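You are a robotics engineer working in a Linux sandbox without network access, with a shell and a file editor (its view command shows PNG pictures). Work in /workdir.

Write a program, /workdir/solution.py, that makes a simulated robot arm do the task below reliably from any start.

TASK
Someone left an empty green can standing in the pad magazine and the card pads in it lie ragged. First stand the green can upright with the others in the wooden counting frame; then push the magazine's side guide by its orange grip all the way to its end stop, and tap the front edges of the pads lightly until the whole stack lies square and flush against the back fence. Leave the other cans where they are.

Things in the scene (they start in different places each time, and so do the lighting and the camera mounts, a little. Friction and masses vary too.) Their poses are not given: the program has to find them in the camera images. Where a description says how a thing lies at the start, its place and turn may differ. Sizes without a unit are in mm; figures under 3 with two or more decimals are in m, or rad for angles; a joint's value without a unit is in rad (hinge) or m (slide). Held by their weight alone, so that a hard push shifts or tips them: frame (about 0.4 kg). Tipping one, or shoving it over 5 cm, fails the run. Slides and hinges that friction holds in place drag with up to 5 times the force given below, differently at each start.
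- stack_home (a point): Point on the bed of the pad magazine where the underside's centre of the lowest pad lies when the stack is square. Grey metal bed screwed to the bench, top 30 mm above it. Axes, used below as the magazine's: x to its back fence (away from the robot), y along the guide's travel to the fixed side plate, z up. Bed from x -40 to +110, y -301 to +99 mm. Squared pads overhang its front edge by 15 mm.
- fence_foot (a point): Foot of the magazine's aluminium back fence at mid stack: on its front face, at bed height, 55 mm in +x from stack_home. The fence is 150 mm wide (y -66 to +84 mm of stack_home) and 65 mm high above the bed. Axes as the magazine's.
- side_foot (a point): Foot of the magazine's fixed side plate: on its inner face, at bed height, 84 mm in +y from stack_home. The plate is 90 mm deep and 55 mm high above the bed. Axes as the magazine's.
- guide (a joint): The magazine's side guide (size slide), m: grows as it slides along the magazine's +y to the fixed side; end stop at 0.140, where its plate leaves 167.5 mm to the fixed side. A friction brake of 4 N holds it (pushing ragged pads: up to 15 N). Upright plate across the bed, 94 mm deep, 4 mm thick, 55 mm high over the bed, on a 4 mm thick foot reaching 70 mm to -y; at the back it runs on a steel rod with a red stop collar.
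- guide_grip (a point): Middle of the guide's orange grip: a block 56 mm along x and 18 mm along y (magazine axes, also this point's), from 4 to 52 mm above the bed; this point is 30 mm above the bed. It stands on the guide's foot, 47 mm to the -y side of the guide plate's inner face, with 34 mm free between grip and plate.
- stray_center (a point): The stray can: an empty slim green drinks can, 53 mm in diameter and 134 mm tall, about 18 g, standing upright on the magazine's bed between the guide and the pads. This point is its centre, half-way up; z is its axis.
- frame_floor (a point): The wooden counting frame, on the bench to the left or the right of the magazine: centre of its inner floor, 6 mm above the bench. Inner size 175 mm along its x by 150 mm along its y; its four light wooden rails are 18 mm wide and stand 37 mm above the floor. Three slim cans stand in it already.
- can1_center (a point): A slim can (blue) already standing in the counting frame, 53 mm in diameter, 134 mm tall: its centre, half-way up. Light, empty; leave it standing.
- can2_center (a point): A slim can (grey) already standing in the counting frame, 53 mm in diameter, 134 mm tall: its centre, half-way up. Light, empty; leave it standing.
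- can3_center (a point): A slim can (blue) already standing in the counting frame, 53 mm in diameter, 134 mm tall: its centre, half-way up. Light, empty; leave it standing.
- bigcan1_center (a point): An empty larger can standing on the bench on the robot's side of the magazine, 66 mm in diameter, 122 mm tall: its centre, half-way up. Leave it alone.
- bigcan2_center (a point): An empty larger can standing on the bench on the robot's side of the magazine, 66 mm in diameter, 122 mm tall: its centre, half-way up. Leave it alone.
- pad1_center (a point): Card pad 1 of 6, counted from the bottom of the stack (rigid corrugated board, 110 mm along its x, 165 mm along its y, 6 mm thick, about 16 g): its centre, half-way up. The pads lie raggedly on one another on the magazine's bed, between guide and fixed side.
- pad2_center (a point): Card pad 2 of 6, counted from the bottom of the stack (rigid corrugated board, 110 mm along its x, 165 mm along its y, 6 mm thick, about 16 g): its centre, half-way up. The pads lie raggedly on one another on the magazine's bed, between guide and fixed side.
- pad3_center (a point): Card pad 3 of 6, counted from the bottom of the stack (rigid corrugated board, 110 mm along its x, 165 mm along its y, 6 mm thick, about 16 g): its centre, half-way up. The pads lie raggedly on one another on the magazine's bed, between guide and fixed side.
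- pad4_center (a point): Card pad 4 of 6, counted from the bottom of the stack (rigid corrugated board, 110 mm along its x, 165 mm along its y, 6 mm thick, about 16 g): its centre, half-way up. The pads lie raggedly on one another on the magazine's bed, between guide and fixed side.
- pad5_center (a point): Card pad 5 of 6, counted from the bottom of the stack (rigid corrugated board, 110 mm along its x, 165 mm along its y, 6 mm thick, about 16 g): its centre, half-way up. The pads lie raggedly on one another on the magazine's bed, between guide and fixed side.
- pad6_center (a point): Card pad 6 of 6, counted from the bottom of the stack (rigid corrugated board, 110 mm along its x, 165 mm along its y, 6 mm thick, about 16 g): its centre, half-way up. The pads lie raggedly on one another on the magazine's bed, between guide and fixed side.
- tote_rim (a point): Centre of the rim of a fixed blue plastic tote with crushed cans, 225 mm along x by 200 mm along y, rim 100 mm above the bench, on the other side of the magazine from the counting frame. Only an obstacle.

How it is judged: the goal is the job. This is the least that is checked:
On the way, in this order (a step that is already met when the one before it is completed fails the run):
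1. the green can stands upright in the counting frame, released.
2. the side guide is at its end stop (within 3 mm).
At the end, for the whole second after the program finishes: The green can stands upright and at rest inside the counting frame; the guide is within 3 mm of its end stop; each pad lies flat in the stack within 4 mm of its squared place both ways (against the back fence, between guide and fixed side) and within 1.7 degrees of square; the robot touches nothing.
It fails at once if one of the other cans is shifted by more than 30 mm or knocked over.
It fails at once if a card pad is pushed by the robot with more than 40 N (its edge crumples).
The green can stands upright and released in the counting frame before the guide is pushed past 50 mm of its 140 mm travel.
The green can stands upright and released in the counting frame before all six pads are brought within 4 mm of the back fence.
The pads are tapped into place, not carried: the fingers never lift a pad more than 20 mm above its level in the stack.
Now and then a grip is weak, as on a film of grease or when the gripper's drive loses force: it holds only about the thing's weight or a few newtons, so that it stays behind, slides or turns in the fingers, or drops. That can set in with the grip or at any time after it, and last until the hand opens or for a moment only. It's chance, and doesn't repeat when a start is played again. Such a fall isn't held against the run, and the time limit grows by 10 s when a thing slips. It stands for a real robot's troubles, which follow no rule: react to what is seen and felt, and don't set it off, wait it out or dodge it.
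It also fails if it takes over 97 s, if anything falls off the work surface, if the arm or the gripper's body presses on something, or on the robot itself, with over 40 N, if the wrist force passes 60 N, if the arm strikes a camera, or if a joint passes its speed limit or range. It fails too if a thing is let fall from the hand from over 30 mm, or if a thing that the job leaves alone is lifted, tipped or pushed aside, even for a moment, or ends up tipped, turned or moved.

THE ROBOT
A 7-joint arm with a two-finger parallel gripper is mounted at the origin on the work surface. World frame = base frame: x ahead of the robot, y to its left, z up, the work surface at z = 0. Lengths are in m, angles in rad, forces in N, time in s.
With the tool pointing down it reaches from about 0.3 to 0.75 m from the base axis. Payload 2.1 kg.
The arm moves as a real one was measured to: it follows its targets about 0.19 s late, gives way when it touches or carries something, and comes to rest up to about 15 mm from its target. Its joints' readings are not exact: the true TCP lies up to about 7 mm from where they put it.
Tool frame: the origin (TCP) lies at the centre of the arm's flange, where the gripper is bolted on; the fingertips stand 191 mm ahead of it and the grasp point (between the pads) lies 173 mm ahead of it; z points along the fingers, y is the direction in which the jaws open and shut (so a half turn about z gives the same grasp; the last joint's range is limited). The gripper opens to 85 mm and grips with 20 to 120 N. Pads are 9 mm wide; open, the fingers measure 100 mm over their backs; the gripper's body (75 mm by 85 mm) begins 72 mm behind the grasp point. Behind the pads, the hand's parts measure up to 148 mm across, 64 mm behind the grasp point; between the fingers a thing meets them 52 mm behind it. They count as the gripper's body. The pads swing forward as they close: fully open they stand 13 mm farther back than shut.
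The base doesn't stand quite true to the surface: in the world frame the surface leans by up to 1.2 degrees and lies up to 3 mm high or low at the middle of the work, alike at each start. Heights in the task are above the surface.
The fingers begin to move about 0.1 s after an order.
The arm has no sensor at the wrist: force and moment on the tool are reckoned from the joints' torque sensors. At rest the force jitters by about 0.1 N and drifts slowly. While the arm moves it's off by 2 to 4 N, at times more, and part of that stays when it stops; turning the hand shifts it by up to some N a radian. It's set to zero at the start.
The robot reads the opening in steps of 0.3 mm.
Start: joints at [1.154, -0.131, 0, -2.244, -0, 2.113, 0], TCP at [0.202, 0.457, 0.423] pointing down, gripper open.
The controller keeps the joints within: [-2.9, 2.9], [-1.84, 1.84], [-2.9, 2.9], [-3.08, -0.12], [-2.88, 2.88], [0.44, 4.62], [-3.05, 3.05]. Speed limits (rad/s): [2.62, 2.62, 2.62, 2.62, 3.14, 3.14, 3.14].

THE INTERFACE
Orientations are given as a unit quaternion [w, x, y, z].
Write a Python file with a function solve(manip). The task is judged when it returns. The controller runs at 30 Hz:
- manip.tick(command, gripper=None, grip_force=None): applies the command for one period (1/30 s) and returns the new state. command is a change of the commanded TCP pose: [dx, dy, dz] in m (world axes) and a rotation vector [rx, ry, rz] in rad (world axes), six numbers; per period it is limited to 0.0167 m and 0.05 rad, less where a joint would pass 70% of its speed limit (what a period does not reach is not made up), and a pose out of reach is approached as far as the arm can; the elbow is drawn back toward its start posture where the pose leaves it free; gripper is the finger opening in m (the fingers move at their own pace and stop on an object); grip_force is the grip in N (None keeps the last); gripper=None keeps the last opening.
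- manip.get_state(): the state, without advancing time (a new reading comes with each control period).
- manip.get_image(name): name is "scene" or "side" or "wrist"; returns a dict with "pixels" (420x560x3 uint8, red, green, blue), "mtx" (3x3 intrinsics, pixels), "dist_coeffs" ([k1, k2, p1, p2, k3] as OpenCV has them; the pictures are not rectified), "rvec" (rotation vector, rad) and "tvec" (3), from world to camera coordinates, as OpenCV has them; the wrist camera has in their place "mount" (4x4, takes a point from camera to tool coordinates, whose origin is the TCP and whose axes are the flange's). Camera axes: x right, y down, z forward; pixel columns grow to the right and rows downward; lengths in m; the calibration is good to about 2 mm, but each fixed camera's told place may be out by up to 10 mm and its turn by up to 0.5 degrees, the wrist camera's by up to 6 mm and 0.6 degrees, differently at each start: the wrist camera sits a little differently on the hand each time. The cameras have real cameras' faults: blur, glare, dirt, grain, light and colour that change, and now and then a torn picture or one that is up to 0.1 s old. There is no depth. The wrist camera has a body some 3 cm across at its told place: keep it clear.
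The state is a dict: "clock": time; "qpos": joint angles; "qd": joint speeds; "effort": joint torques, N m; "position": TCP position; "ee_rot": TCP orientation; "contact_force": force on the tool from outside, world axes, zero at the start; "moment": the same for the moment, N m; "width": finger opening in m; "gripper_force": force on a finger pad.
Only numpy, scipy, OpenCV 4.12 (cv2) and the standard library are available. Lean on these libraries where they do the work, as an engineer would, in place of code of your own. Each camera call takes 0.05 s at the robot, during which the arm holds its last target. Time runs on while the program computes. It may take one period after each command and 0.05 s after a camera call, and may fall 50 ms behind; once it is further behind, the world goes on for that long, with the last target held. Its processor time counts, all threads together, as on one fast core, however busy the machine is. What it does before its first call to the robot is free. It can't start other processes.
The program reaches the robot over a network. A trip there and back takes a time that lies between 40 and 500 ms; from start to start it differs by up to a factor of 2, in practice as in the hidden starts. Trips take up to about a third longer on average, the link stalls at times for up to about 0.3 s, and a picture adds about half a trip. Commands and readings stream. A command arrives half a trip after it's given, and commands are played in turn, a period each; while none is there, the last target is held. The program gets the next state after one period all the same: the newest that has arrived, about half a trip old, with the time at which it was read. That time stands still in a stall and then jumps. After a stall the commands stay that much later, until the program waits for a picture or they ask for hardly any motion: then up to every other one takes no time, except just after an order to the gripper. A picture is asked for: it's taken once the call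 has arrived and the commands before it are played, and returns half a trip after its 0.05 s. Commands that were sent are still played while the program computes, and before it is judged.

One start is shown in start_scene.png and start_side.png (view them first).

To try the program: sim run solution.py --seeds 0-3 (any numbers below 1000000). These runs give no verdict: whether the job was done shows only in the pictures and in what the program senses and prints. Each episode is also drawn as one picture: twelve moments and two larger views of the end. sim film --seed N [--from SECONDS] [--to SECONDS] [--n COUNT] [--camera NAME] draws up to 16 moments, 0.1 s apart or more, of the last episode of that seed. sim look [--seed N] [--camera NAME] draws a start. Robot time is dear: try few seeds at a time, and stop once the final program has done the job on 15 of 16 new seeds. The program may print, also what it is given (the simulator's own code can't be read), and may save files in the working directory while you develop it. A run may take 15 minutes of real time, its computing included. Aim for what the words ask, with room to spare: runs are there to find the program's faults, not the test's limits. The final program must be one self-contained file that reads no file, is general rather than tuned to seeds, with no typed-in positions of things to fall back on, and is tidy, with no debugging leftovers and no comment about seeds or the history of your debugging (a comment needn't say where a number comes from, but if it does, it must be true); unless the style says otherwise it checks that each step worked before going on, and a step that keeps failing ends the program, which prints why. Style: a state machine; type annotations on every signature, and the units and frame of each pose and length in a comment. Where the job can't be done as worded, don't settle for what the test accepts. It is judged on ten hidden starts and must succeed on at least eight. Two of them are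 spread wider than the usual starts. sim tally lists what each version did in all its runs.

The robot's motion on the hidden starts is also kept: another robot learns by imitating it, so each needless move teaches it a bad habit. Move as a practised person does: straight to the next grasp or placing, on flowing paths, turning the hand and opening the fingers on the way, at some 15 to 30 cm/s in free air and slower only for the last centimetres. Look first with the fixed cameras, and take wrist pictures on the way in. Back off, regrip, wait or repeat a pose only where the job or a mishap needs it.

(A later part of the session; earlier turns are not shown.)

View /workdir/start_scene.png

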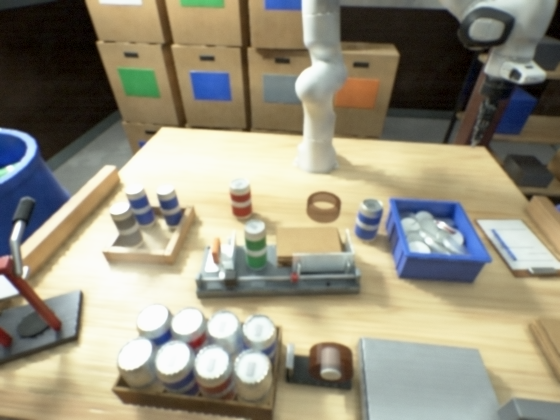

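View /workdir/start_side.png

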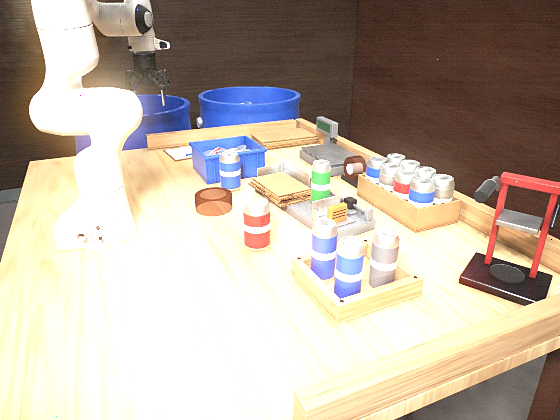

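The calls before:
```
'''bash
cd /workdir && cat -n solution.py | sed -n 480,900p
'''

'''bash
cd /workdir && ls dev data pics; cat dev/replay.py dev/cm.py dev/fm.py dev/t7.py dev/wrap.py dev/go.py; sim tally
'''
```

```text
   480	
   481	def find_magazine(view: View, guess: Array) -> Array | None:
   482	    """The magazine's placement from a wrist view over the open guide."""
   483	    rough, score = scan(view, MAGAZINE_PATCHES + FROM_ABOVE, guess, 0.035, 0.12, 0.002)
   484	    values, share = fit_edges(view, lambda v: apply(nudged(rough, v), BED_EDGES), np.zeros(4),
   485	                              (0.005, 0.005, 0.003, 0.03), warm, (7, 3, 2))
   486	    print("  magazine", score, share, values, nudged(rough, values)[:3, 3] - guess[:3, 3])  # DEV
   487	    return nudged(rough, values) if share > 0.45 else None
   488	
   489	
   490	def find_free_spot(view: View, guess: Array) -> tuple[Array, Array] | None:
   491	    """The frame's placement and the roomiest place on its floor (m, world), from a wrist view."""
   492	    rough, score = scan(view, frame_patches(np.zeros(3)) + FRAME_DETAILS, guess, 0.032, 0.12, 0.002)
   493	    rails = np.concatenate([rectangle(87.5, 75, 43), rectangle(105.5, 93, 43)])
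   494	    values, share = fit_edges(view, lambda v: apply(nudged(rough, v), rails), np.zeros(4),
   495	                              (0.005, 0.005, 0.003, 0.03), contrast, (4, 3, 2))
   496	    frame = nudged(rough, values)
   497	    local = grid((0, 0, FLOOR_HEIGHT), *(FRAME_HALF - CAN_RADIUS + 0.004), 0.002).reshape(-1, 3)
   498	    feet = apply(frame, local)
   499	    lids = view.edge_score(feet[:, None, None] + arc(LID_RADIUS, CAN_HEIGHT, count=24), contrast)
   500	    inside = view.project(feet[:, None] + arc(0.014, CAN_HEIGHT, count=8)[:, 0])
   501	    lids -= 0.3 * np.where(view.sees(inside), warm(view.at(inside)), 1.0).mean(-1)
   502	    gaps = list((FRAME_HALF - np.abs(local[:, :2]) - CAN_RADIUS).T)  # to the rails, then to each can
   503	    for _ in range(3):
   504	        if lids.max() < 0.08:
   505	            return None
   506	        print("    lid", lids.max(), local[lids.argmax()])  # DEV
   507	        gaps.append(np.linalg.norm(local - local[lids.argmax()], axis=1) - 2 * CAN_RADIUS)
   508	        lids = np.where(gaps[-1] < -0.004, -np.inf, lids)
   509	    best = np.exp(-np.array(gaps) / 0.006).sum(0).argmin()
   510	    print("  frame", score, share, values, frame[:3, 3] - guess[:3, 3], np.degrees(yaw_of(frame) - yaw_of(guess)), np.array(gaps)[:, best], local[best], lids.max())  # DEV
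   511	    return (frame, feet[best]) if share > 0.35 and np.array(gaps)[:, best].min() > 0.005 else None
   512	
   513	
   514	@dataclass
   515	class Stack:
   516	    """The magazine as the wrist camera sees it from over the pads."""
   517	    magazine: Array  # placement
   518	    guide_short: float  # m that the guide lacks to its end stop
   519	    overhang: float  # m by which the pads' front edge stands out, at its worse end
   520	
   521	
   522	def find_stack(view: View, guess: Array) -> Stack | None:
   523	    """Measure the magazine, its guide and the pads' front edge in a wrist view from over the stack."""
   524	    # Edges in mm, magazine frame; each runs so that the warmer side (card, wood or their reflection) is on its left.
   525	    fixed = edges([(-40, -160, 30), (-40, -240, 30)], [(55, 80, 95), (55, -60, 95)],
   526	                  [(-35, 84.3, 85), (50, 84.3, 85)], [(50, 87.7, 85), (-35, 87.7, 85)], spacing=3)
   527	    guide = edges([(50, -83.8, 85), (-35, -83.8, 85)], spacing=3)
   528	    pad = edges([(35, -82.5, 66), (-55, -82.5, 66)], [(-55, 82.5, 66), (35, 82.5, 66)], spacing=3)
   529	    on_pad = np.arange(len(fixed) + len(guide) + len(pad))[:, None] >= len(fixed) + len(guide)
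   530	
   531	    def magazine(values: Array) -> Array:
   532	        return nudged(guess, values) @ placement(0.066 * UP, (*values[4:6], 0)) @ placement(-0.066 * UP)
   533	
   534	    def model(values: Array) -> Array:
   535	        top = apply(placement((0, values[7], 0), (0, 0, values[8])), pad)
   536	        return apply(magazine(values), np.concatenate([fixed, guide - [0, max(values[6], 0), 0], top]))
   537	
   538	    def response(step: Array) -> Array:
   539	        return np.where(on_pad, contrast(step), warm(step) - 0.3 * bright(step))
   540	
   541	    shifts = np.mgrid[-10:11:1.0, -10:11:1.0, -6:7:2.0].reshape(3, -1).T * MM
   542	    moved = model(np.zeros(9)) + (shifts @ guess[:3, :3].T)[:, None, None]
   543	    shift = shifts[view.edge_score(moved, lambda step: response(step.swapaxes(0, 1)).T).argmax()]
   544	    shorts = np.arange(0.5, 40, 1.0) * MM
   545	    plate_and_grip = np.concatenate([guide, edges([(28, -138.3, 81), (-20, -138.3, 81)], spacing=1.5)]) + shift
   546	    short = shorts[view.edge_score(apply(guess, plate_and_grip - shorts[:, None, None, None] * [0, 1, 0]), warm).argmax()]
   547	    values, share = fit_edges(view, model, np.r_[shift, 0, 0, 0, short, 0, 0],
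   548	                              (0.004, 0.004, 0.004, 0.02, 0.01, 0.01, 0.004, 0.002, 0.02), response, (6, 4, 2))
   549	    view.drawn = model(values)  # DEV
   550	    level = nudged(guess, values)
   551	    xs = np.arange(-100, -48, 0.5)
   552	    fronts = []
   553	    for ys in ((-75, -15), (15, 75)):
   554	        lines = np.array([edges([(x, ys[0], 66), (x, ys[1], 66)], spacing=2) for x in xs])
   555	        middle, normal = view.across(apply(magazine(values), lines))
   556	        fronts.append(xs[contrast((view.at(middle + normal) - view.at(middle - normal)).mean(1)).argmax()] * MM)
   557	    print("  stack", share, shift, short, values, fronts)  # DEV
   558	    return Stack(level, values[6], STACK_FRONT - min(fronts)) if share > 0.5 else None
   559	
   560	
   561	# ------------------------------------------------------------------ the arm
   562	
   563	@dataclass
   564	class Leg:
   565	    """A straight piece of a path."""
   566	    goal: Array  # hand pose
   567	    speed: float  # m/s
   568	    opening: float | None = None  # m, ordered once the hand is on this leg
   569	    touching: bool = False  # the hand leans on something, so its errors are not to be trimmed out
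   570	
   571	
   572	class Arm:
   573	    """Leads the hand along smooth paths and makes up for the arm's sag and friction."""
   574	
   575	    LAG = 0.13  # s, time constant with which the hand follows its targets, not counting the link's delay
   576	    SLACK = 0.004  # m, by which friction keeps the hand behind its target
   577	    TRIM_RATE = 1.3  # 1/s
   578	    BLEND = 17  # periods over which corners, starts and stops are rounded
   579	    TURN_RADIUS = 0.24  # m: a turn takes as long as the same arc on this radius
   580	    LEVER = np.array([1, 1, 1, 0.2, 0.2, 0.2])  # m per unit of each part of a hand pose
   581	
   582	    def __init__(self, manip: Any) -> None:
   583	        self.manip = manip
   584	        self.goal = np.zeros(6)  # hand pose that is wanted now
   585	        self.read(manip.get_state())
   586	        self.goal, self.sent = self.pose.copy(), self.pose.copy()  # `sent` is the hand pose last commanded
   587	        self.trim = np.zeros(6)  # added to the goal against sag
   588	        self.lead = np.zeros(3)  # m, world, added to the goal against friction
   589	        self.expected = deque([self.goal] * 11, 11)  # hand poses that the next reading may show
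   590	        self.opening, self.grip_force = OPEN, GRIP_FORCE  # m, N
   591	        self.mount = np.eye(4)  # wrist camera's placement in the tool frame
   592	
   593	    def read(self, state: dict[str, Any]) -> None:
   594	        """Take in a state: the tool's placement, the hand pose and the force on it (N, world)."""
   595	        turn = Rotation.from_quat(state["ee_rot"], scalar_first=True)
   596	        roll, pitch, yaw = (turn * DOWN.inv()).as_euler("xyz")
   597	        self.state = state
   598	        self.tool = placement(state["position"], turn.as_rotvec())
   599	        self.pose = np.r_[apply(self.tool, (0, 0, TIP)), roll, pitch, nearest_angle(yaw, self.goal[5])]
   600	        self.force = np.array(state["contact_force"])
   601	
   602	    def tick(self, goal: Array, steer: bool = True, soft: Array | None = None) -> None:
   603	        """Aim at a hand pose for one period. `steer` trims out errors, except along the direction `soft` (world)."""
   604	        self.expected.append(self.expected[-1] + (goal - self.expected[-1]) * PERIOD / self.LAG)
   605	        if steer:
   606	            errors = (np.array(self.expected) - self.pose) * self.LEVER
   607	            if soft is not None:
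   608	                errors[:, :3] -= np.outer(errors[:, :3] @ soft, soft)
   609	            error = np.clip(errors[np.linalg.norm(errors, axis=1).argmin()], -0.008, 0.008)
   610	            speed = np.linalg.norm((goal - self.expected[-1]) * self.LEVER) / self.LAG
   611	            self.trim = np.clip(self.trim + self.TRIM_RATE * PERIOD * error / (1 + (speed / 0.15) ** 2), -0.02, 0.02)
   612	        self.lead += 0.5 * (goal - self.goal)[:3]
   613	        self.lead *= self.SLACK / max(np.linalg.norm(self.lead), self.SLACK)
   614	        target = goal + self.trim / self.LEVER + np.r_[self.lead, 0, 0, 0]
   615	        old, new = attitude(self.sent), attitude(target)
   616	        shift = target[:3] - self.sent[:3] - TIP * (new.apply(UP) - old.apply(UP))
   617	        self.goal, self.sent = goal, target
   618	        self.read(self.manip.tick(np.r_[shift, (new * old.inv()).as_rotvec()], self.opening, self.grip_force))
   619	
   620	    def move(self, *legs: Leg, stop: Callable[[], bool] | None = None) -> bool:
   621	        """Follow the legs in one flowing motion; False if `stop` cut it short."""
   622	        poses = np.array([self.goal] + [leg.goal for leg in legs])
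   623	        times = np.cumsum([0] + [max(np.linalg.norm(d[:3]), np.linalg.norm(d[3:]) * self.TURN_RADIUS, MM) / leg.speed
   624	                                 for d, leg in zip(np.diff(poses, axis=0), legs)])
   625	        window = np.hanning(self.BLEND) / np.hanning(self.BLEND).sum()
   626	        clock = np.arange((3 - self.BLEND) * PERIOD, times[-1] + (self.BLEND - 1) * PERIOD, PERIOD)
   627	        path = np.column_stack([np.convolve(np.interp(clock, times, part), window, "valid") for part in poses.T])
   628	        for index, goal in enumerate(path):
   629	            leg = legs[np.searchsorted(times[1:-1], (index - self.BLEND * 0.7) * PERIOD)]  # the one the hand is on
   630	            if leg.opening is not None:
   631	                self.opening = leg.opening
   632	            self.tick(goal, steer=not leg.touching)
   633	            if stop is not None and stop():
   634	                return False
   635	        return True
   636	
   637	    def wait(self, until: Callable[[], bool], limit: float, steer: bool = True) -> bool:
   638	        """Keep the goal until a condition holds, for at most `limit` (s)."""
   639	        for _ in range(round(limit / PERIOD)):
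   640	            if until():
   641	                return True
   642	            self.tick(self.goal, steer)
   643	        return until()
   644	
   645	    def press(self, direction: Array, speed: Callable[[], float], done: Callable[[], bool], reach: float,
   646	              steer: bool = True) -> bool:
   647	        """Advance along a direction (world) at `speed` (m/s) until done; False after `reach` (m) without it."""
   648	        travelled = pace = 0.0
   649	        while not done():
   650	            if travelled > reach:
   651	                return False
   652	            pace += np.clip(speed() - pace, -0.012, 0.012)
   653	            travelled += pace * PERIOD
   654	            self.tick(self.goal + np.r_[direction * pace * PERIOD, 0, 0, 0], steer, direction)
   655	        return True
   656	
   657	    def fixed_view(self, name: str) -> View:
   658	        """What a fixed camera sees."""
   659	        picture = self.manip.get_image(name)
   660	        return View(picture, np.linalg.inv(placement(np.ravel(picture["tvec"]), np.ravel(picture["rvec"]))))
   661	
   662	    def wrist_view(self, calm: float = 0.05) -> View:
   663	        """What the wrist camera sees past the hand, once no joint is faster than `calm` (rad/s)."""
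   664	        self.wait(lambda: np.abs(self.state["qd"]).max() < calm, 1.0, steer=False)
   665	        picture = self.manip.get_image("wrist")
   666	        self.read(self.manip.get_state())
   667	        if np.linalg.norm((self.sent - self.pose) * self.LEVER) > 0.028:  # the controller has cut commands short
   668	            print("  RESYNC", self.sent - self.pose)  # DEV
   669	            self.goal, self.sent, self.trim = self.pose.copy(), self.pose.copy(), np.zeros(6)
   670	        self.expected.extend([self.goal] * self.expected.maxlen)
   671	        view = View(picture, self.tool @ self.mount)
   672	        jaw = self.state["width"] / 2 / MM
   673	        for s in (-1, 1):  # mm, tool: the fingers, their links and the body
   674	            view.hide(apply(self.tool, np.array([(-6, s * (jaw - 2), 184), (-6, s * (jaw + 10), 184), (6, s * (jaw - 2), 184),
   675	                                                 (6, s * (jaw - 2), 125), (-16, s * (jaw + 24), 118)]) * MM))
   676	            view.hide(apply(self.tool, np.array([(-16, s * (jaw - 4), 120), (-16, s * 100, 120), (0, s * 100, 80), (0, 0, 80)]) * MM))
   677	        view.hide(apply(self.tool, np.array([(x, y, 80) for x in (-24, 0) for y in (-60, 60)]) * MM))
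   678	        return view
   679	
   680	
   681	# ------------------------------------------------------------------ the job
   682	
   683	class State(Enum):
   684	    SURVEY = auto()
   685	    APPROACH_CAN = auto()
   686	    GRASP_CAN = auto()
   687	    CARRY_CAN = auto()
   688	    PLACE_CAN = auto()
   689	    RECOVER_CAN = auto()
   690	    RIGHT_CAN = auto()
   691	    PUSH_GUIDE = auto()
   692	    INSPECT_STACK = auto()
   693	    TAP_PADS = auto()
   694	    DONE = auto()
   695	
   696	
   697	class Job:
   698	    """The state machine: each state does one step, checks it, and names the next state."""
   699	
   700	    def __init__(self, manip: Any) -> None:
   701	        self.arm = Arm(manip)
   702	        self.layout: Layout
   703	        self.berth = np.zeros(3)  # m, world: the clear place on the bed where the can stood
   704	        self.hang = np.zeros(3)  # m, tool frame: the carried can's foot from the fingertips
   705	        self.fallen = np.eye(4)  # placement of the can after a fall
   706	        self.tap_height = TAP_HEIGHT  # m, magazine frame
   707	        self.guide_seen = 0.0  # m of travel at which the guide was seen to have stuck
   708	        self.pushed_last = False  # the guide was pushed since the last tap
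   709	        self.tapped_home = False  # the last tap felt the whole stack against the fence
   710	
   711	    def run(self) -> None:
   712	        """Step through the states until the job is done."""
   713	        steps = {State.SURVEY: self.survey, State.APPROACH_CAN: self.approach_can, State.GRASP_CAN: self.grasp_can,
   714	                 State.CARRY_CAN: self.carry_can, State.PLACE_CAN: self.place_can,
   715	                 State.RECOVER_CAN: self.recover_can, State.RIGHT_CAN: self.right_can,
   716	                 State.PUSH_GUIDE: self.push_guide, State.INSPECT_STACK: self.inspect_stack,
   717	                 State.TAP_PADS: self.tap_pads}
   718	        state, visits = State.SURVEY, Counter()
   719	        while state is not State.DONE:
   720	            visits[state] += 1
   721	            if visits[state] > TRIES and state is not State.INSPECT_STACK:
   722	                raise Abort(f"{state.name} has not worked in {TRIES} tries")
   723	            print(f"{self.arm.state['clock']:5.1f} s  {state.name}")
   724	            state = steps[state]()
   725	
   726	    def look(self, find: Callable[[View], Any], calm: float = 0.07) -> Any:
   727	        """The result of `find` on a wrist view, with fresh pictures while it finds nothing."""
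   728	        for _ in range(TRIES):
   729	            found = find(self.arm.wrist_view(calm))
   730	            if found is not None:
   731	                return found
   732	        return None
   733	
   734	    def at_magazine(self, x: float, y: float, z: float) -> Array:
   735	        """The hand pose at a point (m, magazine frame), square to the magazine."""
   736	        return hand(apply(self.layout.magazine, (x, y, z)), yaw_of(self.layout.magazine))
   737	
   738	    def hand_in_magazine(self) -> Array:
   739	        """Where the hand is (m, magazine frame)."""
   740	        return within(self.layout.magazine, self.arm.pose[:3])
   741	
   742	    def placing_yaw(self) -> float:
   743	        """Yaw (rad, world) that puts the fingers beside the free spot, clear of the neighbouring cans."""
   744	        x, y, _ = within(self.layout.frame, self.layout.spot)
   745	        return yaw_of(self.layout.frame) + np.pi / 4 * np.sign(x * y)
   746	
   747	    def in_frame(self, point: Array) -> bool:
   748	        """Whether a point (m, world) lies between the frame's rails."""
   749	        return bool((np.abs(within(self.layout.frame, point)[:2]) < FRAME_HALF).all())
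   750	
   751	    def can_lost(self) -> bool:
   752	        """Whether the fingers have closed past the can's body."""
   753	        return self.arm.state["width"] < 2 * CAN_RADIUS - 0.008
   754	
   755	    def close_on_can(self) -> bool:
   756	        """Shut the fingers once the hand has arrived; True if they hold the can firmly."""
   757	        arm = self.arm
   758	
   759	        def firm() -> bool:
   760	            return arm.state["gripper_force"] > 0.5 * GRIP_FORCE
   761	
   762	        arm.wait(lambda: np.linalg.norm(arm.pose[:3] - arm.goal[:3]) < 0.005, 1.0)
   763	        arm.opening, arm.grip_force = 0.0, GRIP_FORCE
   764	        arm.wait(lambda: firm() or self.can_lost(), 1.2)
   765	        return firm() and abs(arm.state["width"] - 2 * CAN_RADIUS) < 0.005
   766	
   767	    def set_down(self, due: float) -> None:
   768	        """Lower the hand until the can bears on what is under it, which is due at a hand height (m, world)."""
   769	        arm = self.arm
   770	        recent: deque[tuple[float, float]] = deque(maxlen=10)  # m of height, N of upward force
   771	
   772	        def landed() -> bool:
   773	            recent.append((arm.pose[2], arm.force[2]))
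   774	            stalled = recent[0][0] - arm.pose[2] < 0.003 and len(recent) == recent.maxlen
   775	            if arm.pose[2] > due + 0.007:  # only a can that has slid in the fingers lands this early
   776	                return stalled and arm.pose[2] - arm.goal[2] > 0.03
   777	            return (stalled and arm.force[2] > recent[0][1] + 2.5) or arm.pose[2] < due - 0.008
   778	
   779	        arm.press(-UP, lambda: 0.04, landed, 0.07)
   780	
   781	    def letting_go(self) -> tuple[Leg, Leg]:
   782	        """Legs that take the hand's weight off the set-down can and open the fingers round it."""
   783	        eased, free = self.arm.goal.copy(), self.arm.goal.copy()
   784	        eased[2], free[2] = self.arm.pose[2] - 0.006, self.arm.pose[2]
   785	        return Leg(eased, 0.12, touching=True), Leg(free, 0.025, OPEN, touching=True)
   786	
   787	    def survey(self) -> State:
   788	        """Look at the bench with the fixed cameras, and at the fingers with the wrist camera."""
   789	        arm = self.arm
   790	        layout = survey(arm.fixed_view("scene"), arm.fixed_view("side"))
   791	        mount = calibrate_wrist(arm.manip.get_image("wrist"))
   792	        if layout is None or mount is None:
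   793	            return State.SURVEY
   794	        self.layout, arm.mount = layout, mount
   795	        return State.APPROACH_CAN
   796	
   797	    def approach_can(self) -> State:
   798	        """Go over the can on the magazine's bed, and measure both from there."""
   799	        layout = self.layout
   800	
   801	        def find(view: View) -> tuple[Array, Array] | None:
   802	            magazine = find_magazine(view, layout.magazine)
   803	            if magazine is None:
   804	                return None
   805	            can = find_standing_can(view, np.r_[layout.can[:2], magazine[2, 3] + BED_HEIGHT], 0.035)
   806	            return None if can is None else (magazine, can)
   807	
   808	        self.arm.move(Leg(hand(layout.can + 0.19 * UP, yaw_of(layout.magazine)), FAST, OPEN))
   809	        found = self.look(find)
   810	        if found is None:
   811	            return State.RECOVER_CAN if self.berth.any() else State.APPROACH_CAN
   812	        layout.magazine, layout.can = found
   813	        self.berth = layout.can
   814	        return State.GRASP_CAN
   815	
   816	    def grasp_can(self) -> State:
   817	        """Come down round the standing can and take it by its upper half."""
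   818	        arm, can = self.arm, self.layout.can
   819	        yaw, unloaded = yaw_of(self.layout.magazine), arm.force[2]
   820	
   821	        def fouls() -> bool:
   822	            aside = abs((arm.pose[:3] - can) @ arm.tool[:3, 1])
   823	            return arm.force[2] > unloaded + 8 or (aside > 0.013 and 0 < arm.pose[2] - can[2] - CAN_HEIGHT < 0.03)
   824	
   825	        over = hand(np.r_[can[:2], min(arm.goal[2], can[2] + 0.165)], yaw)
   826	        if not arm.move(Leg(over, NEAR, OPEN), Leg(hand(can + GRASP_HEIGHT * UP, yaw), NEAR), stop=fouls):
   827	            return State.RECOVER_CAN
   828	        if self.close_on_can():
   829	            return State.CARRY_CAN
   830	        return State.RECOVER_CAN if self.can_lost() else State.GRASP_CAN
   831	
   832	    def carry_can(self) -> State:
   833	        """Carry the can over the frame, and look at the frame and at how the can hangs."""
   834	        arm, layout = self.arm, self.layout
   835	        lifted = np.r_[arm.goal[:2], CARRY_HEIGHT, arm.goal[3:]]
   836	        over = hand(np.r_[0.75 * layout.spot[:2] + 0.25 * layout.frame[:2, 3], CARRY_HEIGHT], self.placing_yaw())
   837	        if not arm.move(Leg(lifted, 0.2), Leg(over, FAST), stop=self.can_lost):
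   838	            return State.RECOVER_CAN
   839	
   840	        def find(view: View) -> tuple[Array, Array] | None:
   841	            can = find_held_can(view, arm.tool)
   842	            if can is None:  # the label is lost in glare, but the fingers still feel the can
   843	                can = arm.tool @ placement((TIP + GRASP_HEIGHT) * UP, (np.pi, 0, 0))
   844	            self.hang = within(arm.tool, can[:3, 3]) - TIP * UP
   845	            view.hide(apply(can, np.concatenate([arc(CAN_RADIUS + 0.002, z) for z in (0, CAN_HEIGHT)])))
   846	            return find_free_spot(view, layout.frame)
   847	
   848	        found = self.look(find)
   849	        if self.can_lost():
   850	            return State.RECOVER_CAN
   851	        if found is None:
   852	            raise Abort("the wrist camera does not find a free place in the counting frame")
   853	        layout.frame, layout.spot = found
   854	        return State.PLACE_CAN
   855	
   856	    def place_can(self) -> State:
   857	        """Lower the can until it touches the frame's floor, let go, and see that it stands."""
   858	        arm, layout = self.arm, self.layout
   859	        yaw = self.placing_yaw()
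   860	        down = layout.spot - attitude(hand(layout.spot, yaw)).apply(self.hang)
   861	        due = layout.spot[2] + GRASP_HEIGHT
   862	        over, near = np.r_[down[:2], CARRY_HEIGHT - 0.02], np.r_[down[:2], max(down[2], due) + 0.003]
   863	        if not arm.move(Leg(hand(over, yaw), NEAR), Leg(hand(near, yaw), NEAR), stop=self.can_lost):
   864	            return State.RECOVER_CAN
   865	        self.set_down(due)
   866	        print("  landed", arm.pose[:3] - down, arm.pose[2] - due, arm.pose[2] - arm.goal[2])  # DEV
   867	        arm.move(*self.letting_go(), Leg(hand(np.r_[down[:2], layout.spot[2] + 0.175], yaw), NEAR))
   868	        foot = self.look(lambda view: find_standing_can(view, layout.spot, 0.02), calm=0.3)
   869	        print("  stands at", None if foot is None else within(layout.frame, foot))  # DEV
   870	        return State.PUSH_GUIDE if foot is not None and self.in_frame(foot) else State.RECOVER_CAN
   871	
   872	    def recover_can(self) -> State:
   873	        """The can is not where it should be: find it again, standing or fallen."""
   874	        arm, layout = self.arm, self.layout
   875	        arm.move(Leg(np.r_[arm.goal[:2], max(arm.goal[2], 0.23), arm.goal[3:]], NEAR, OPEN))
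   876	        seen = None
   877	        for _ in range(8):  # until it has stopped rolling
   878	            before, seen = seen, spot_loose_can(arm.fixed_view("scene"), arm.fixed_view("side"))
   879	            if before is not None and seen is not None and np.linalg.norm((seen - before)[:2]) < 0.01:
   880	                break
   881	        if seen is None:
   882	            raise Abort("the green can is lost from sight or out of reach")
   883	        arm.move(Leg(hand(np.r_[seen[:2], 0.23], yaw_of(layout.magazine)), FAST))
   884	
   885	        def find(view: View) -> Array | None:
   886	            fallen = find_fallen_can(view)
   887	            if fallen is not None:
   888	                return fallen
   889	            x, y, _ = within(layout.magazine, seen)
   890	            on_bed = abs(x - 0.035) < 0.075 and abs(y + 0.101) < 0.2
   891	            level = FLOOR_HEIGHT if self.in_frame(seen) else 0.0 if not on_bed else STACK_HEIGHT if y > -0.1 else BED_HEIGHT
   892	            foot = find_standing_can(view, np.r_[seen[:2], layout.magazine[2, 3] + level], 0.04)
   893	            return None if foot is None else placement(foot)
   894	
   895	        can = self.look(find)
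   896	        if can is None:
   897	            return State.RECOVER_CAN
   898	        if can[2, 2] < 0.99:
   899	            self.fallen = can
   900	            return State.RIGHT_CAN
```

```text
data:
d15385.pkl
e0.pkl
g0_516.pkl
g1_6456.pkl
g2_7688.pkl
g3_6984.pkl
g4_5302.pkl
g5_1097.pkl
g6_1250.pkl
g7_3754.pkl
r000_17291.pkl
r001_16467.pkl
r002_18216.pkl
r003_14561.pkl
r004_18121.pkl
r005_15311.pkl
r006_16518.pkl
r007_18510.pkl
r008_12365.pkl
r009_17859.pkl
r010_14314.pkl
r011_14314.pkl
r012_13440.pkl
r013_14241.pkl
r014_14699.pkl
r015_12784.pkl
r016_12749.pkl
r017_17868.pkl
r018_14980.pkl
r019_14238.pkl

dev:
cm.py
draft.py
drop22.py
drop3.py
drop48.py
drop_t.py
explore.py
fm.py
go.py
grab.py
ident.py
ident2.py
ident3.py
mont.py
probe.py
pv.py
replay.py
t1.py
t2.py
t3.py
t4.py
t5.py
t6.py
t7.py
tr.py
v1.py
v2.py
v3.py
v4.py
v5.py
vis.py
wrap.py

pics:
a.png
b.png
film_10_0.png
film_11_1.png
film_14_2.png
film_14_3.png
film_14_4.png
film_18_5.png
film_18_6.png
film_18_7.png
film_18_8.png
film_19_9.png
film_20_10.png
film_21_11.png
film_22_11.png
film_30_12.png
film_30_13.png
film_30_14.png
film_30_15.png
film_30_17.png
film_30_18.png
film_30_19.png
film_9_0.png
look_1.png
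look_2.png
look_3.png
look_4.png
m_scene.png
m_side.png
part_0_5.png
part_1_11.png
from cm import *; from wrap import *; S=load()
from vis import draw
class M0:
    def __init__(s,im,st): s.im,s.st=im,st
    def get_state(s): return dict(s.st,qd=np.zeros(7))
    def get_image(s,n): return s.im
def wv(p,mount):
    a=S.Arm(M0(p[2],p[3]));a.mount=mount;v=a.wrist_view();v.pixels=np.uint8(np.clip(np.exp(v.colours)-.08*p[2]['pixels'].mean(),0,255)*(0.6+0.4*v.clear[...,None]));return a,v
if __name__=='__main__':
  out=[]
  for f in sorted(sum([glob.glob('data/%s*'%n) for n in sys.argv[2:]],[])):
    log,pics,mount,_=pickle.load(open(f,'rb'));print(f);seen=set();M=None
    fv=lambda p:S.View(p,np.linalg.inv(S.placement(p['tvec'],p['rvec'])))
    L=S.survey(fv(pics[0][2]),fv(pics[1][2]))
    for p in pics[3:]:
        if p[1]!='wrist' or (p[0] in seen and p[0] not in('inspect_stack','recover_can')): continue
        seen.add(p[0]);a,v=wv(p,mount);img=None
        if p[0] in('grasp_can','approach_can'):
            M=S.find_magazine(v,L.magazine);c=S.find_standing_can(v,np.r_[L.can[:2],M[2,3]+.03],.035)
            img=draw(v,np.concatenate([S.apply(M,S.BED_EDGES),c+S.arc(.022,.134)]))
        if p[0]=='carry_can':
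            c=S.find_held_can(v,a.tool)
            if c is None: continue
            v.hide(S.apply(c, np.concatenate([S.arc(.0285, z) for z in (0, .134)])));F,sp=S.find_free_spot(v,L.frame)
            img=draw(v,np.concatenate([S.apply(F,S.rectangle(87.5,75,43)),S.apply(c,np.concatenate([S.arc(.022,.134),S.arc(.0265,.111)]))]))
        if p[0]=='place_can': S.find_standing_can(v,pickle.loads(p[4])['spot'],.025)
        if p[0]=='recover_can':
            S.find_fallen_can(v);img=draw(v,getattr(v,'drawn',S.arc(.001,0)))
        if p[0]=='inspect_stack':
            st=S.find_stack(v,M);img=draw(v,v.drawn)
            if st: M=st.magazine
        if img is not None and p[0].startswith(sys.argv[1]): out.append(img[100:720,110:1010])
  if out: cv2.imwrite('pics/a.png',grid(out,2) if len(out)<7 else cv2.resize(grid(out,3),None,fx=.72,fy=.72,interpolation=cv2.INTER_AREA))
import pickle,glob,cv2,numpy as np
from scipy.spatial.transform import Rotation as Ro
np.set_printoptions(precision=4,suppress=True,linewidth=200)
def ext(im,s=None):
    if 'mount' in im:
        T=np.eye(4);T[:3,:3]=Ro.from_quat(s['ee_rot'],scalar_first=True).as_matrix();T[:3,3]=s['position'];T=T@np.array(im['mount']);return T[:3,:3].T,T[:3,3]
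    R=cv2.Rodrigues(np.array(im['rvec']))[0];return R,-R.T@np.array(im['tvec'])
def proj(im,P,s=None):
    R,c=ext(im,s);P=np.asarray(P,float)
    return cv2.projectPoints((P.reshape(-1,3)-c)@R.T,np.zeros(3),np.zeros(3),np.array(im['mtx']),np.array(im['dist_coeffs']))[0].reshape(*P.shape[:-1],2)
def samp(im,P,s=None):
    uv=proj(im,P,s).astype(np.float32);return cv2.remap(im['pixels'][...,::-1].copy(),uv[...,0],uv[...,1],cv2.INTER_CUBIC)
def ray(im,uv,z,s=None):
    R,c=ext(im,s);n=cv2.undistortPoints(np.array([[uv]],float),np.array(im['mtx']),np.array(im['dist_coeffs']))[0,0];d=R.T@np.r_[n,1];return c+d*(z-c[2])/d[2]
def grid(ims,n):
    ims=list(ims)
    while len(ims)%n: ims.append(ims[0]*0)
    return np.vstack([np.hstack(ims[i:i+n]) for i in range(0,len(ims),n)])
G=[pickle.load(open(f,'rb')) for f in sorted(glob.glob('/workdir/data/g*.pkl'))]
from replay import *
sx,sy,br,wm=S.step_x,S.step_y,S.bright,S.warm
def base(): return S.frame_patches(np.zeros(3))
def screws(w=.4):
    P=[]
    for a in (-1,1):
        for b in(-1,1): P+=[(br,-w,43,a*92-2,a*92+2,b*84-2,b*84+2),(br,w,43,a*92-6,a*92+6,b*84-6,b*84+6)]
    return P
def inner(w=.25):
    P=[]
    for s in(-1,1): P+=[(br,w,43,s*93-3,s*93+3,-70,70),(br,-w,43,s*82-3,s*82+3,-70,70),(br,w,43,-80,80,s*80-3,s*80+3),(br,-w,43,-80,80,s*70-3,s*70+3)]
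    return P
def rails(w=.6):
    P=[]
    for s in(-1,1): P+=[(S.red,w,43,s*96-6,s*96+6,-90,90),(S.red,-w,43,s*114-5,s*114+5,-90,90),(S.red,w,43,-100,100,s*84-6,s*84+6),(S.red,-w,43,-100,100,s*102-5,s*102+5)]
    return P
for f in sorted(glob.glob('data/r*')):
    log,pics,mount,L=pickle.load(open(f,'rb'))
    P=[p for p in pics if p[0]=='carry_can' and p[1]=='wrist']
    if not P: continue
    a,v=wv(P[-1],mount);F=L['frame'];o=f[5:9]
    for n,pa in (('base',base()),('all',base()+S.FRAME_DETAILS)):
        sc=S.scan(v,pa,F,.003,.02,.002)[1]
        riv=max(S.scan(v,pa,F@S.placement((x,y,0)),.007,.06,.002)[1] for x in(-.018,0,.018) for y in(-.018,0,.018) if x or y)
        o+='  %s %.2f (%+.2f)'%(n,sc,sc-riv)
    print(o)
from cm import *; from wrap import *; S=load()
fv=lambda p:S.View(p,np.linalg.inv(S.placement(p['tvec'],p['rvec'])))
for d in G:
    t=time.time();S.survey(fv(d['scene']),fv(d['side']));m=S.calibrate_wrist(d['wrist']);print((m-d['wrist']['mount'])[:3,3]*1000,time.time()-t)
log,pics=pickle.load(open('data/d15385.pkl','rb'));M=pics.pop()
tool=lambda s:S.placement(s['position'],Ro.from_quat(s['ee_rot'],scalar_first=True).as_rotvec())
m=S.calibrate_wrist(pics[2][2]);V=lambda p:S.View(p[2],tool(p[3])@m)
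L=S.survey(fv(pics[0][2]),fv(pics[1][2]));t=time.time()
M=S.find_magazine(V(pics[3]),L.magazine);print(S.find_standing_can(V(pics[3]),L.can,.035),time.time()-t)
v=V(pics[4]);can=S.find_held_can(v,tool(pics[4][3]));v.hide(S.apply(can, np.concatenate([S.arc(.0285, z) for z in (0, .134)])));F,sp=S.find_free_spot(v,L.frame);print(time.time()-t)
S.find_standing_can(V(pics[5]),sp,.025);print(time.time()-t);S.find_stack(V(pics[6]),M);print(time.time()-t)
from vis import draw
v=V(pics[4]);v.pixels=np.uint8(np.clip(np.exp(v.colours)-15,0,255))
img=draw(v,S.apply(can,np.concatenate([S.arc(.022,.134)]+[S.arc(.0265,z)[::2] for z in (.111,.076,.059,.013)])),4)
cv2.imwrite('pics/a.png',img[700:1600,700:1700])
import sys, types, pickle, os, time
import numpy as np
np.set_printoptions(precision=4,suppress=True,linewidth=200)
def load():
    S=types.ModuleType('S'); sys.modules['S']=S; exec(compile(open('/workdir/solution.py').read(),'solution.py','exec'),S.__dict__); return S
class Proxy:
    def __init__(s,m): s.m=m; s.log=[]; s.pics=[]; s.job=None; s.tag=''
    def tick(s,c,gripper=None,grip_force=None):
        st=s.m.tick(c,gripper,grip_force); a=s.job.arm; s.log.append((s.tag,st,a.goal.copy(),a.sent.copy(),np.array(c),gripper)); return st
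    def get_state(s): return s.m.get_state()
    def get_image(s,n):
        im=s.m.get_image(n); s.pics.append((s.tag,n,im,s.m.get_state(),pickle.dumps(getattr(s.job,'layout',None).__dict__) if hasattr(s.job,'layout') else None)); return im
def run(manip,S,patch=None,P=Proxy):
    p=P(manip); init=S.Job.__init__
    def i2(j,m): init(j,m); p.job=j
    S.Job.__init__=i2
    if patch: patch(S,p)
    for st in S.State:
        n=st.name.lower()
        if hasattr(S.Job,n):
            def w(j,f=getattr(S.Job,n),n=n): p.tag=n; return f(j)
            setattr(S.Job,n,w)
    try: S.solve(p)
    finally:
        k=len([f for f in os.listdir('/workdir/data') if f.startswith('r')]); name='r%03d_%d'%(k,int(p.pics[0][2]['tvec'][0]*1e5))
        pickle.dump((p.log,p.pics,p.job.arm.mount,getattr(p.job,'layout',p).__dict__ if hasattr(p.job,'layout') else None),open('/workdir/data/%s.pkl'%name,'wb')); print('saved',name)
exec(open('/workdir/dev/wrap.py').read())
S=load()
def solve(manip): run(manip,S)
version 1, dev/grab.py: 8 runs, on seeds 0-7; peak wrist force 0 N, highest fall 0 mm, largest shift of a thing to be left alone 0 mm
version 2, dev/explore.py: 1 runs, on seeds 0; peak wrist force 1 N, highest fall 0 mm, largest shift of a thing to be left alone 0 mm
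version 3, dev/draft.py: 1 runs, on seeds 0; peak wrist force 38 N, highest fall 7 mm, largest shift of a thing to be left alone 0 mm
version 4, dev/probe.py: 1 runs, on seeds 1; peak wrist force 38 N, highest fall 1 mm, largest shift of a thing to be left alone 0 mm
version 5, dev/go.py: 15 runs, on seeds 2-8,12-19; peak wrist force 42 N, highest fall 14 mm, largest shift of a thing to be left alone 0 mm
version 6, dev/drop3.py: 1 runs, on seeds 9; peak wrist force 30 N, highest fall 0 mm, largest shift of a thing to be left alone 0 mm
version 7, dev/drop22.py: 1 runs, on seeds 10; peak wrist force 31 N, highest fall 35 mm, largest shift of a thing to be left alone 0 mm
version 8, dev/drop48.py: 2 runs, on seeds 11; peak wrist force 41 N, highest fall 85 mm, largest shift of a thing to be left alone 13 mm
The program as it stands hasn't run.
```

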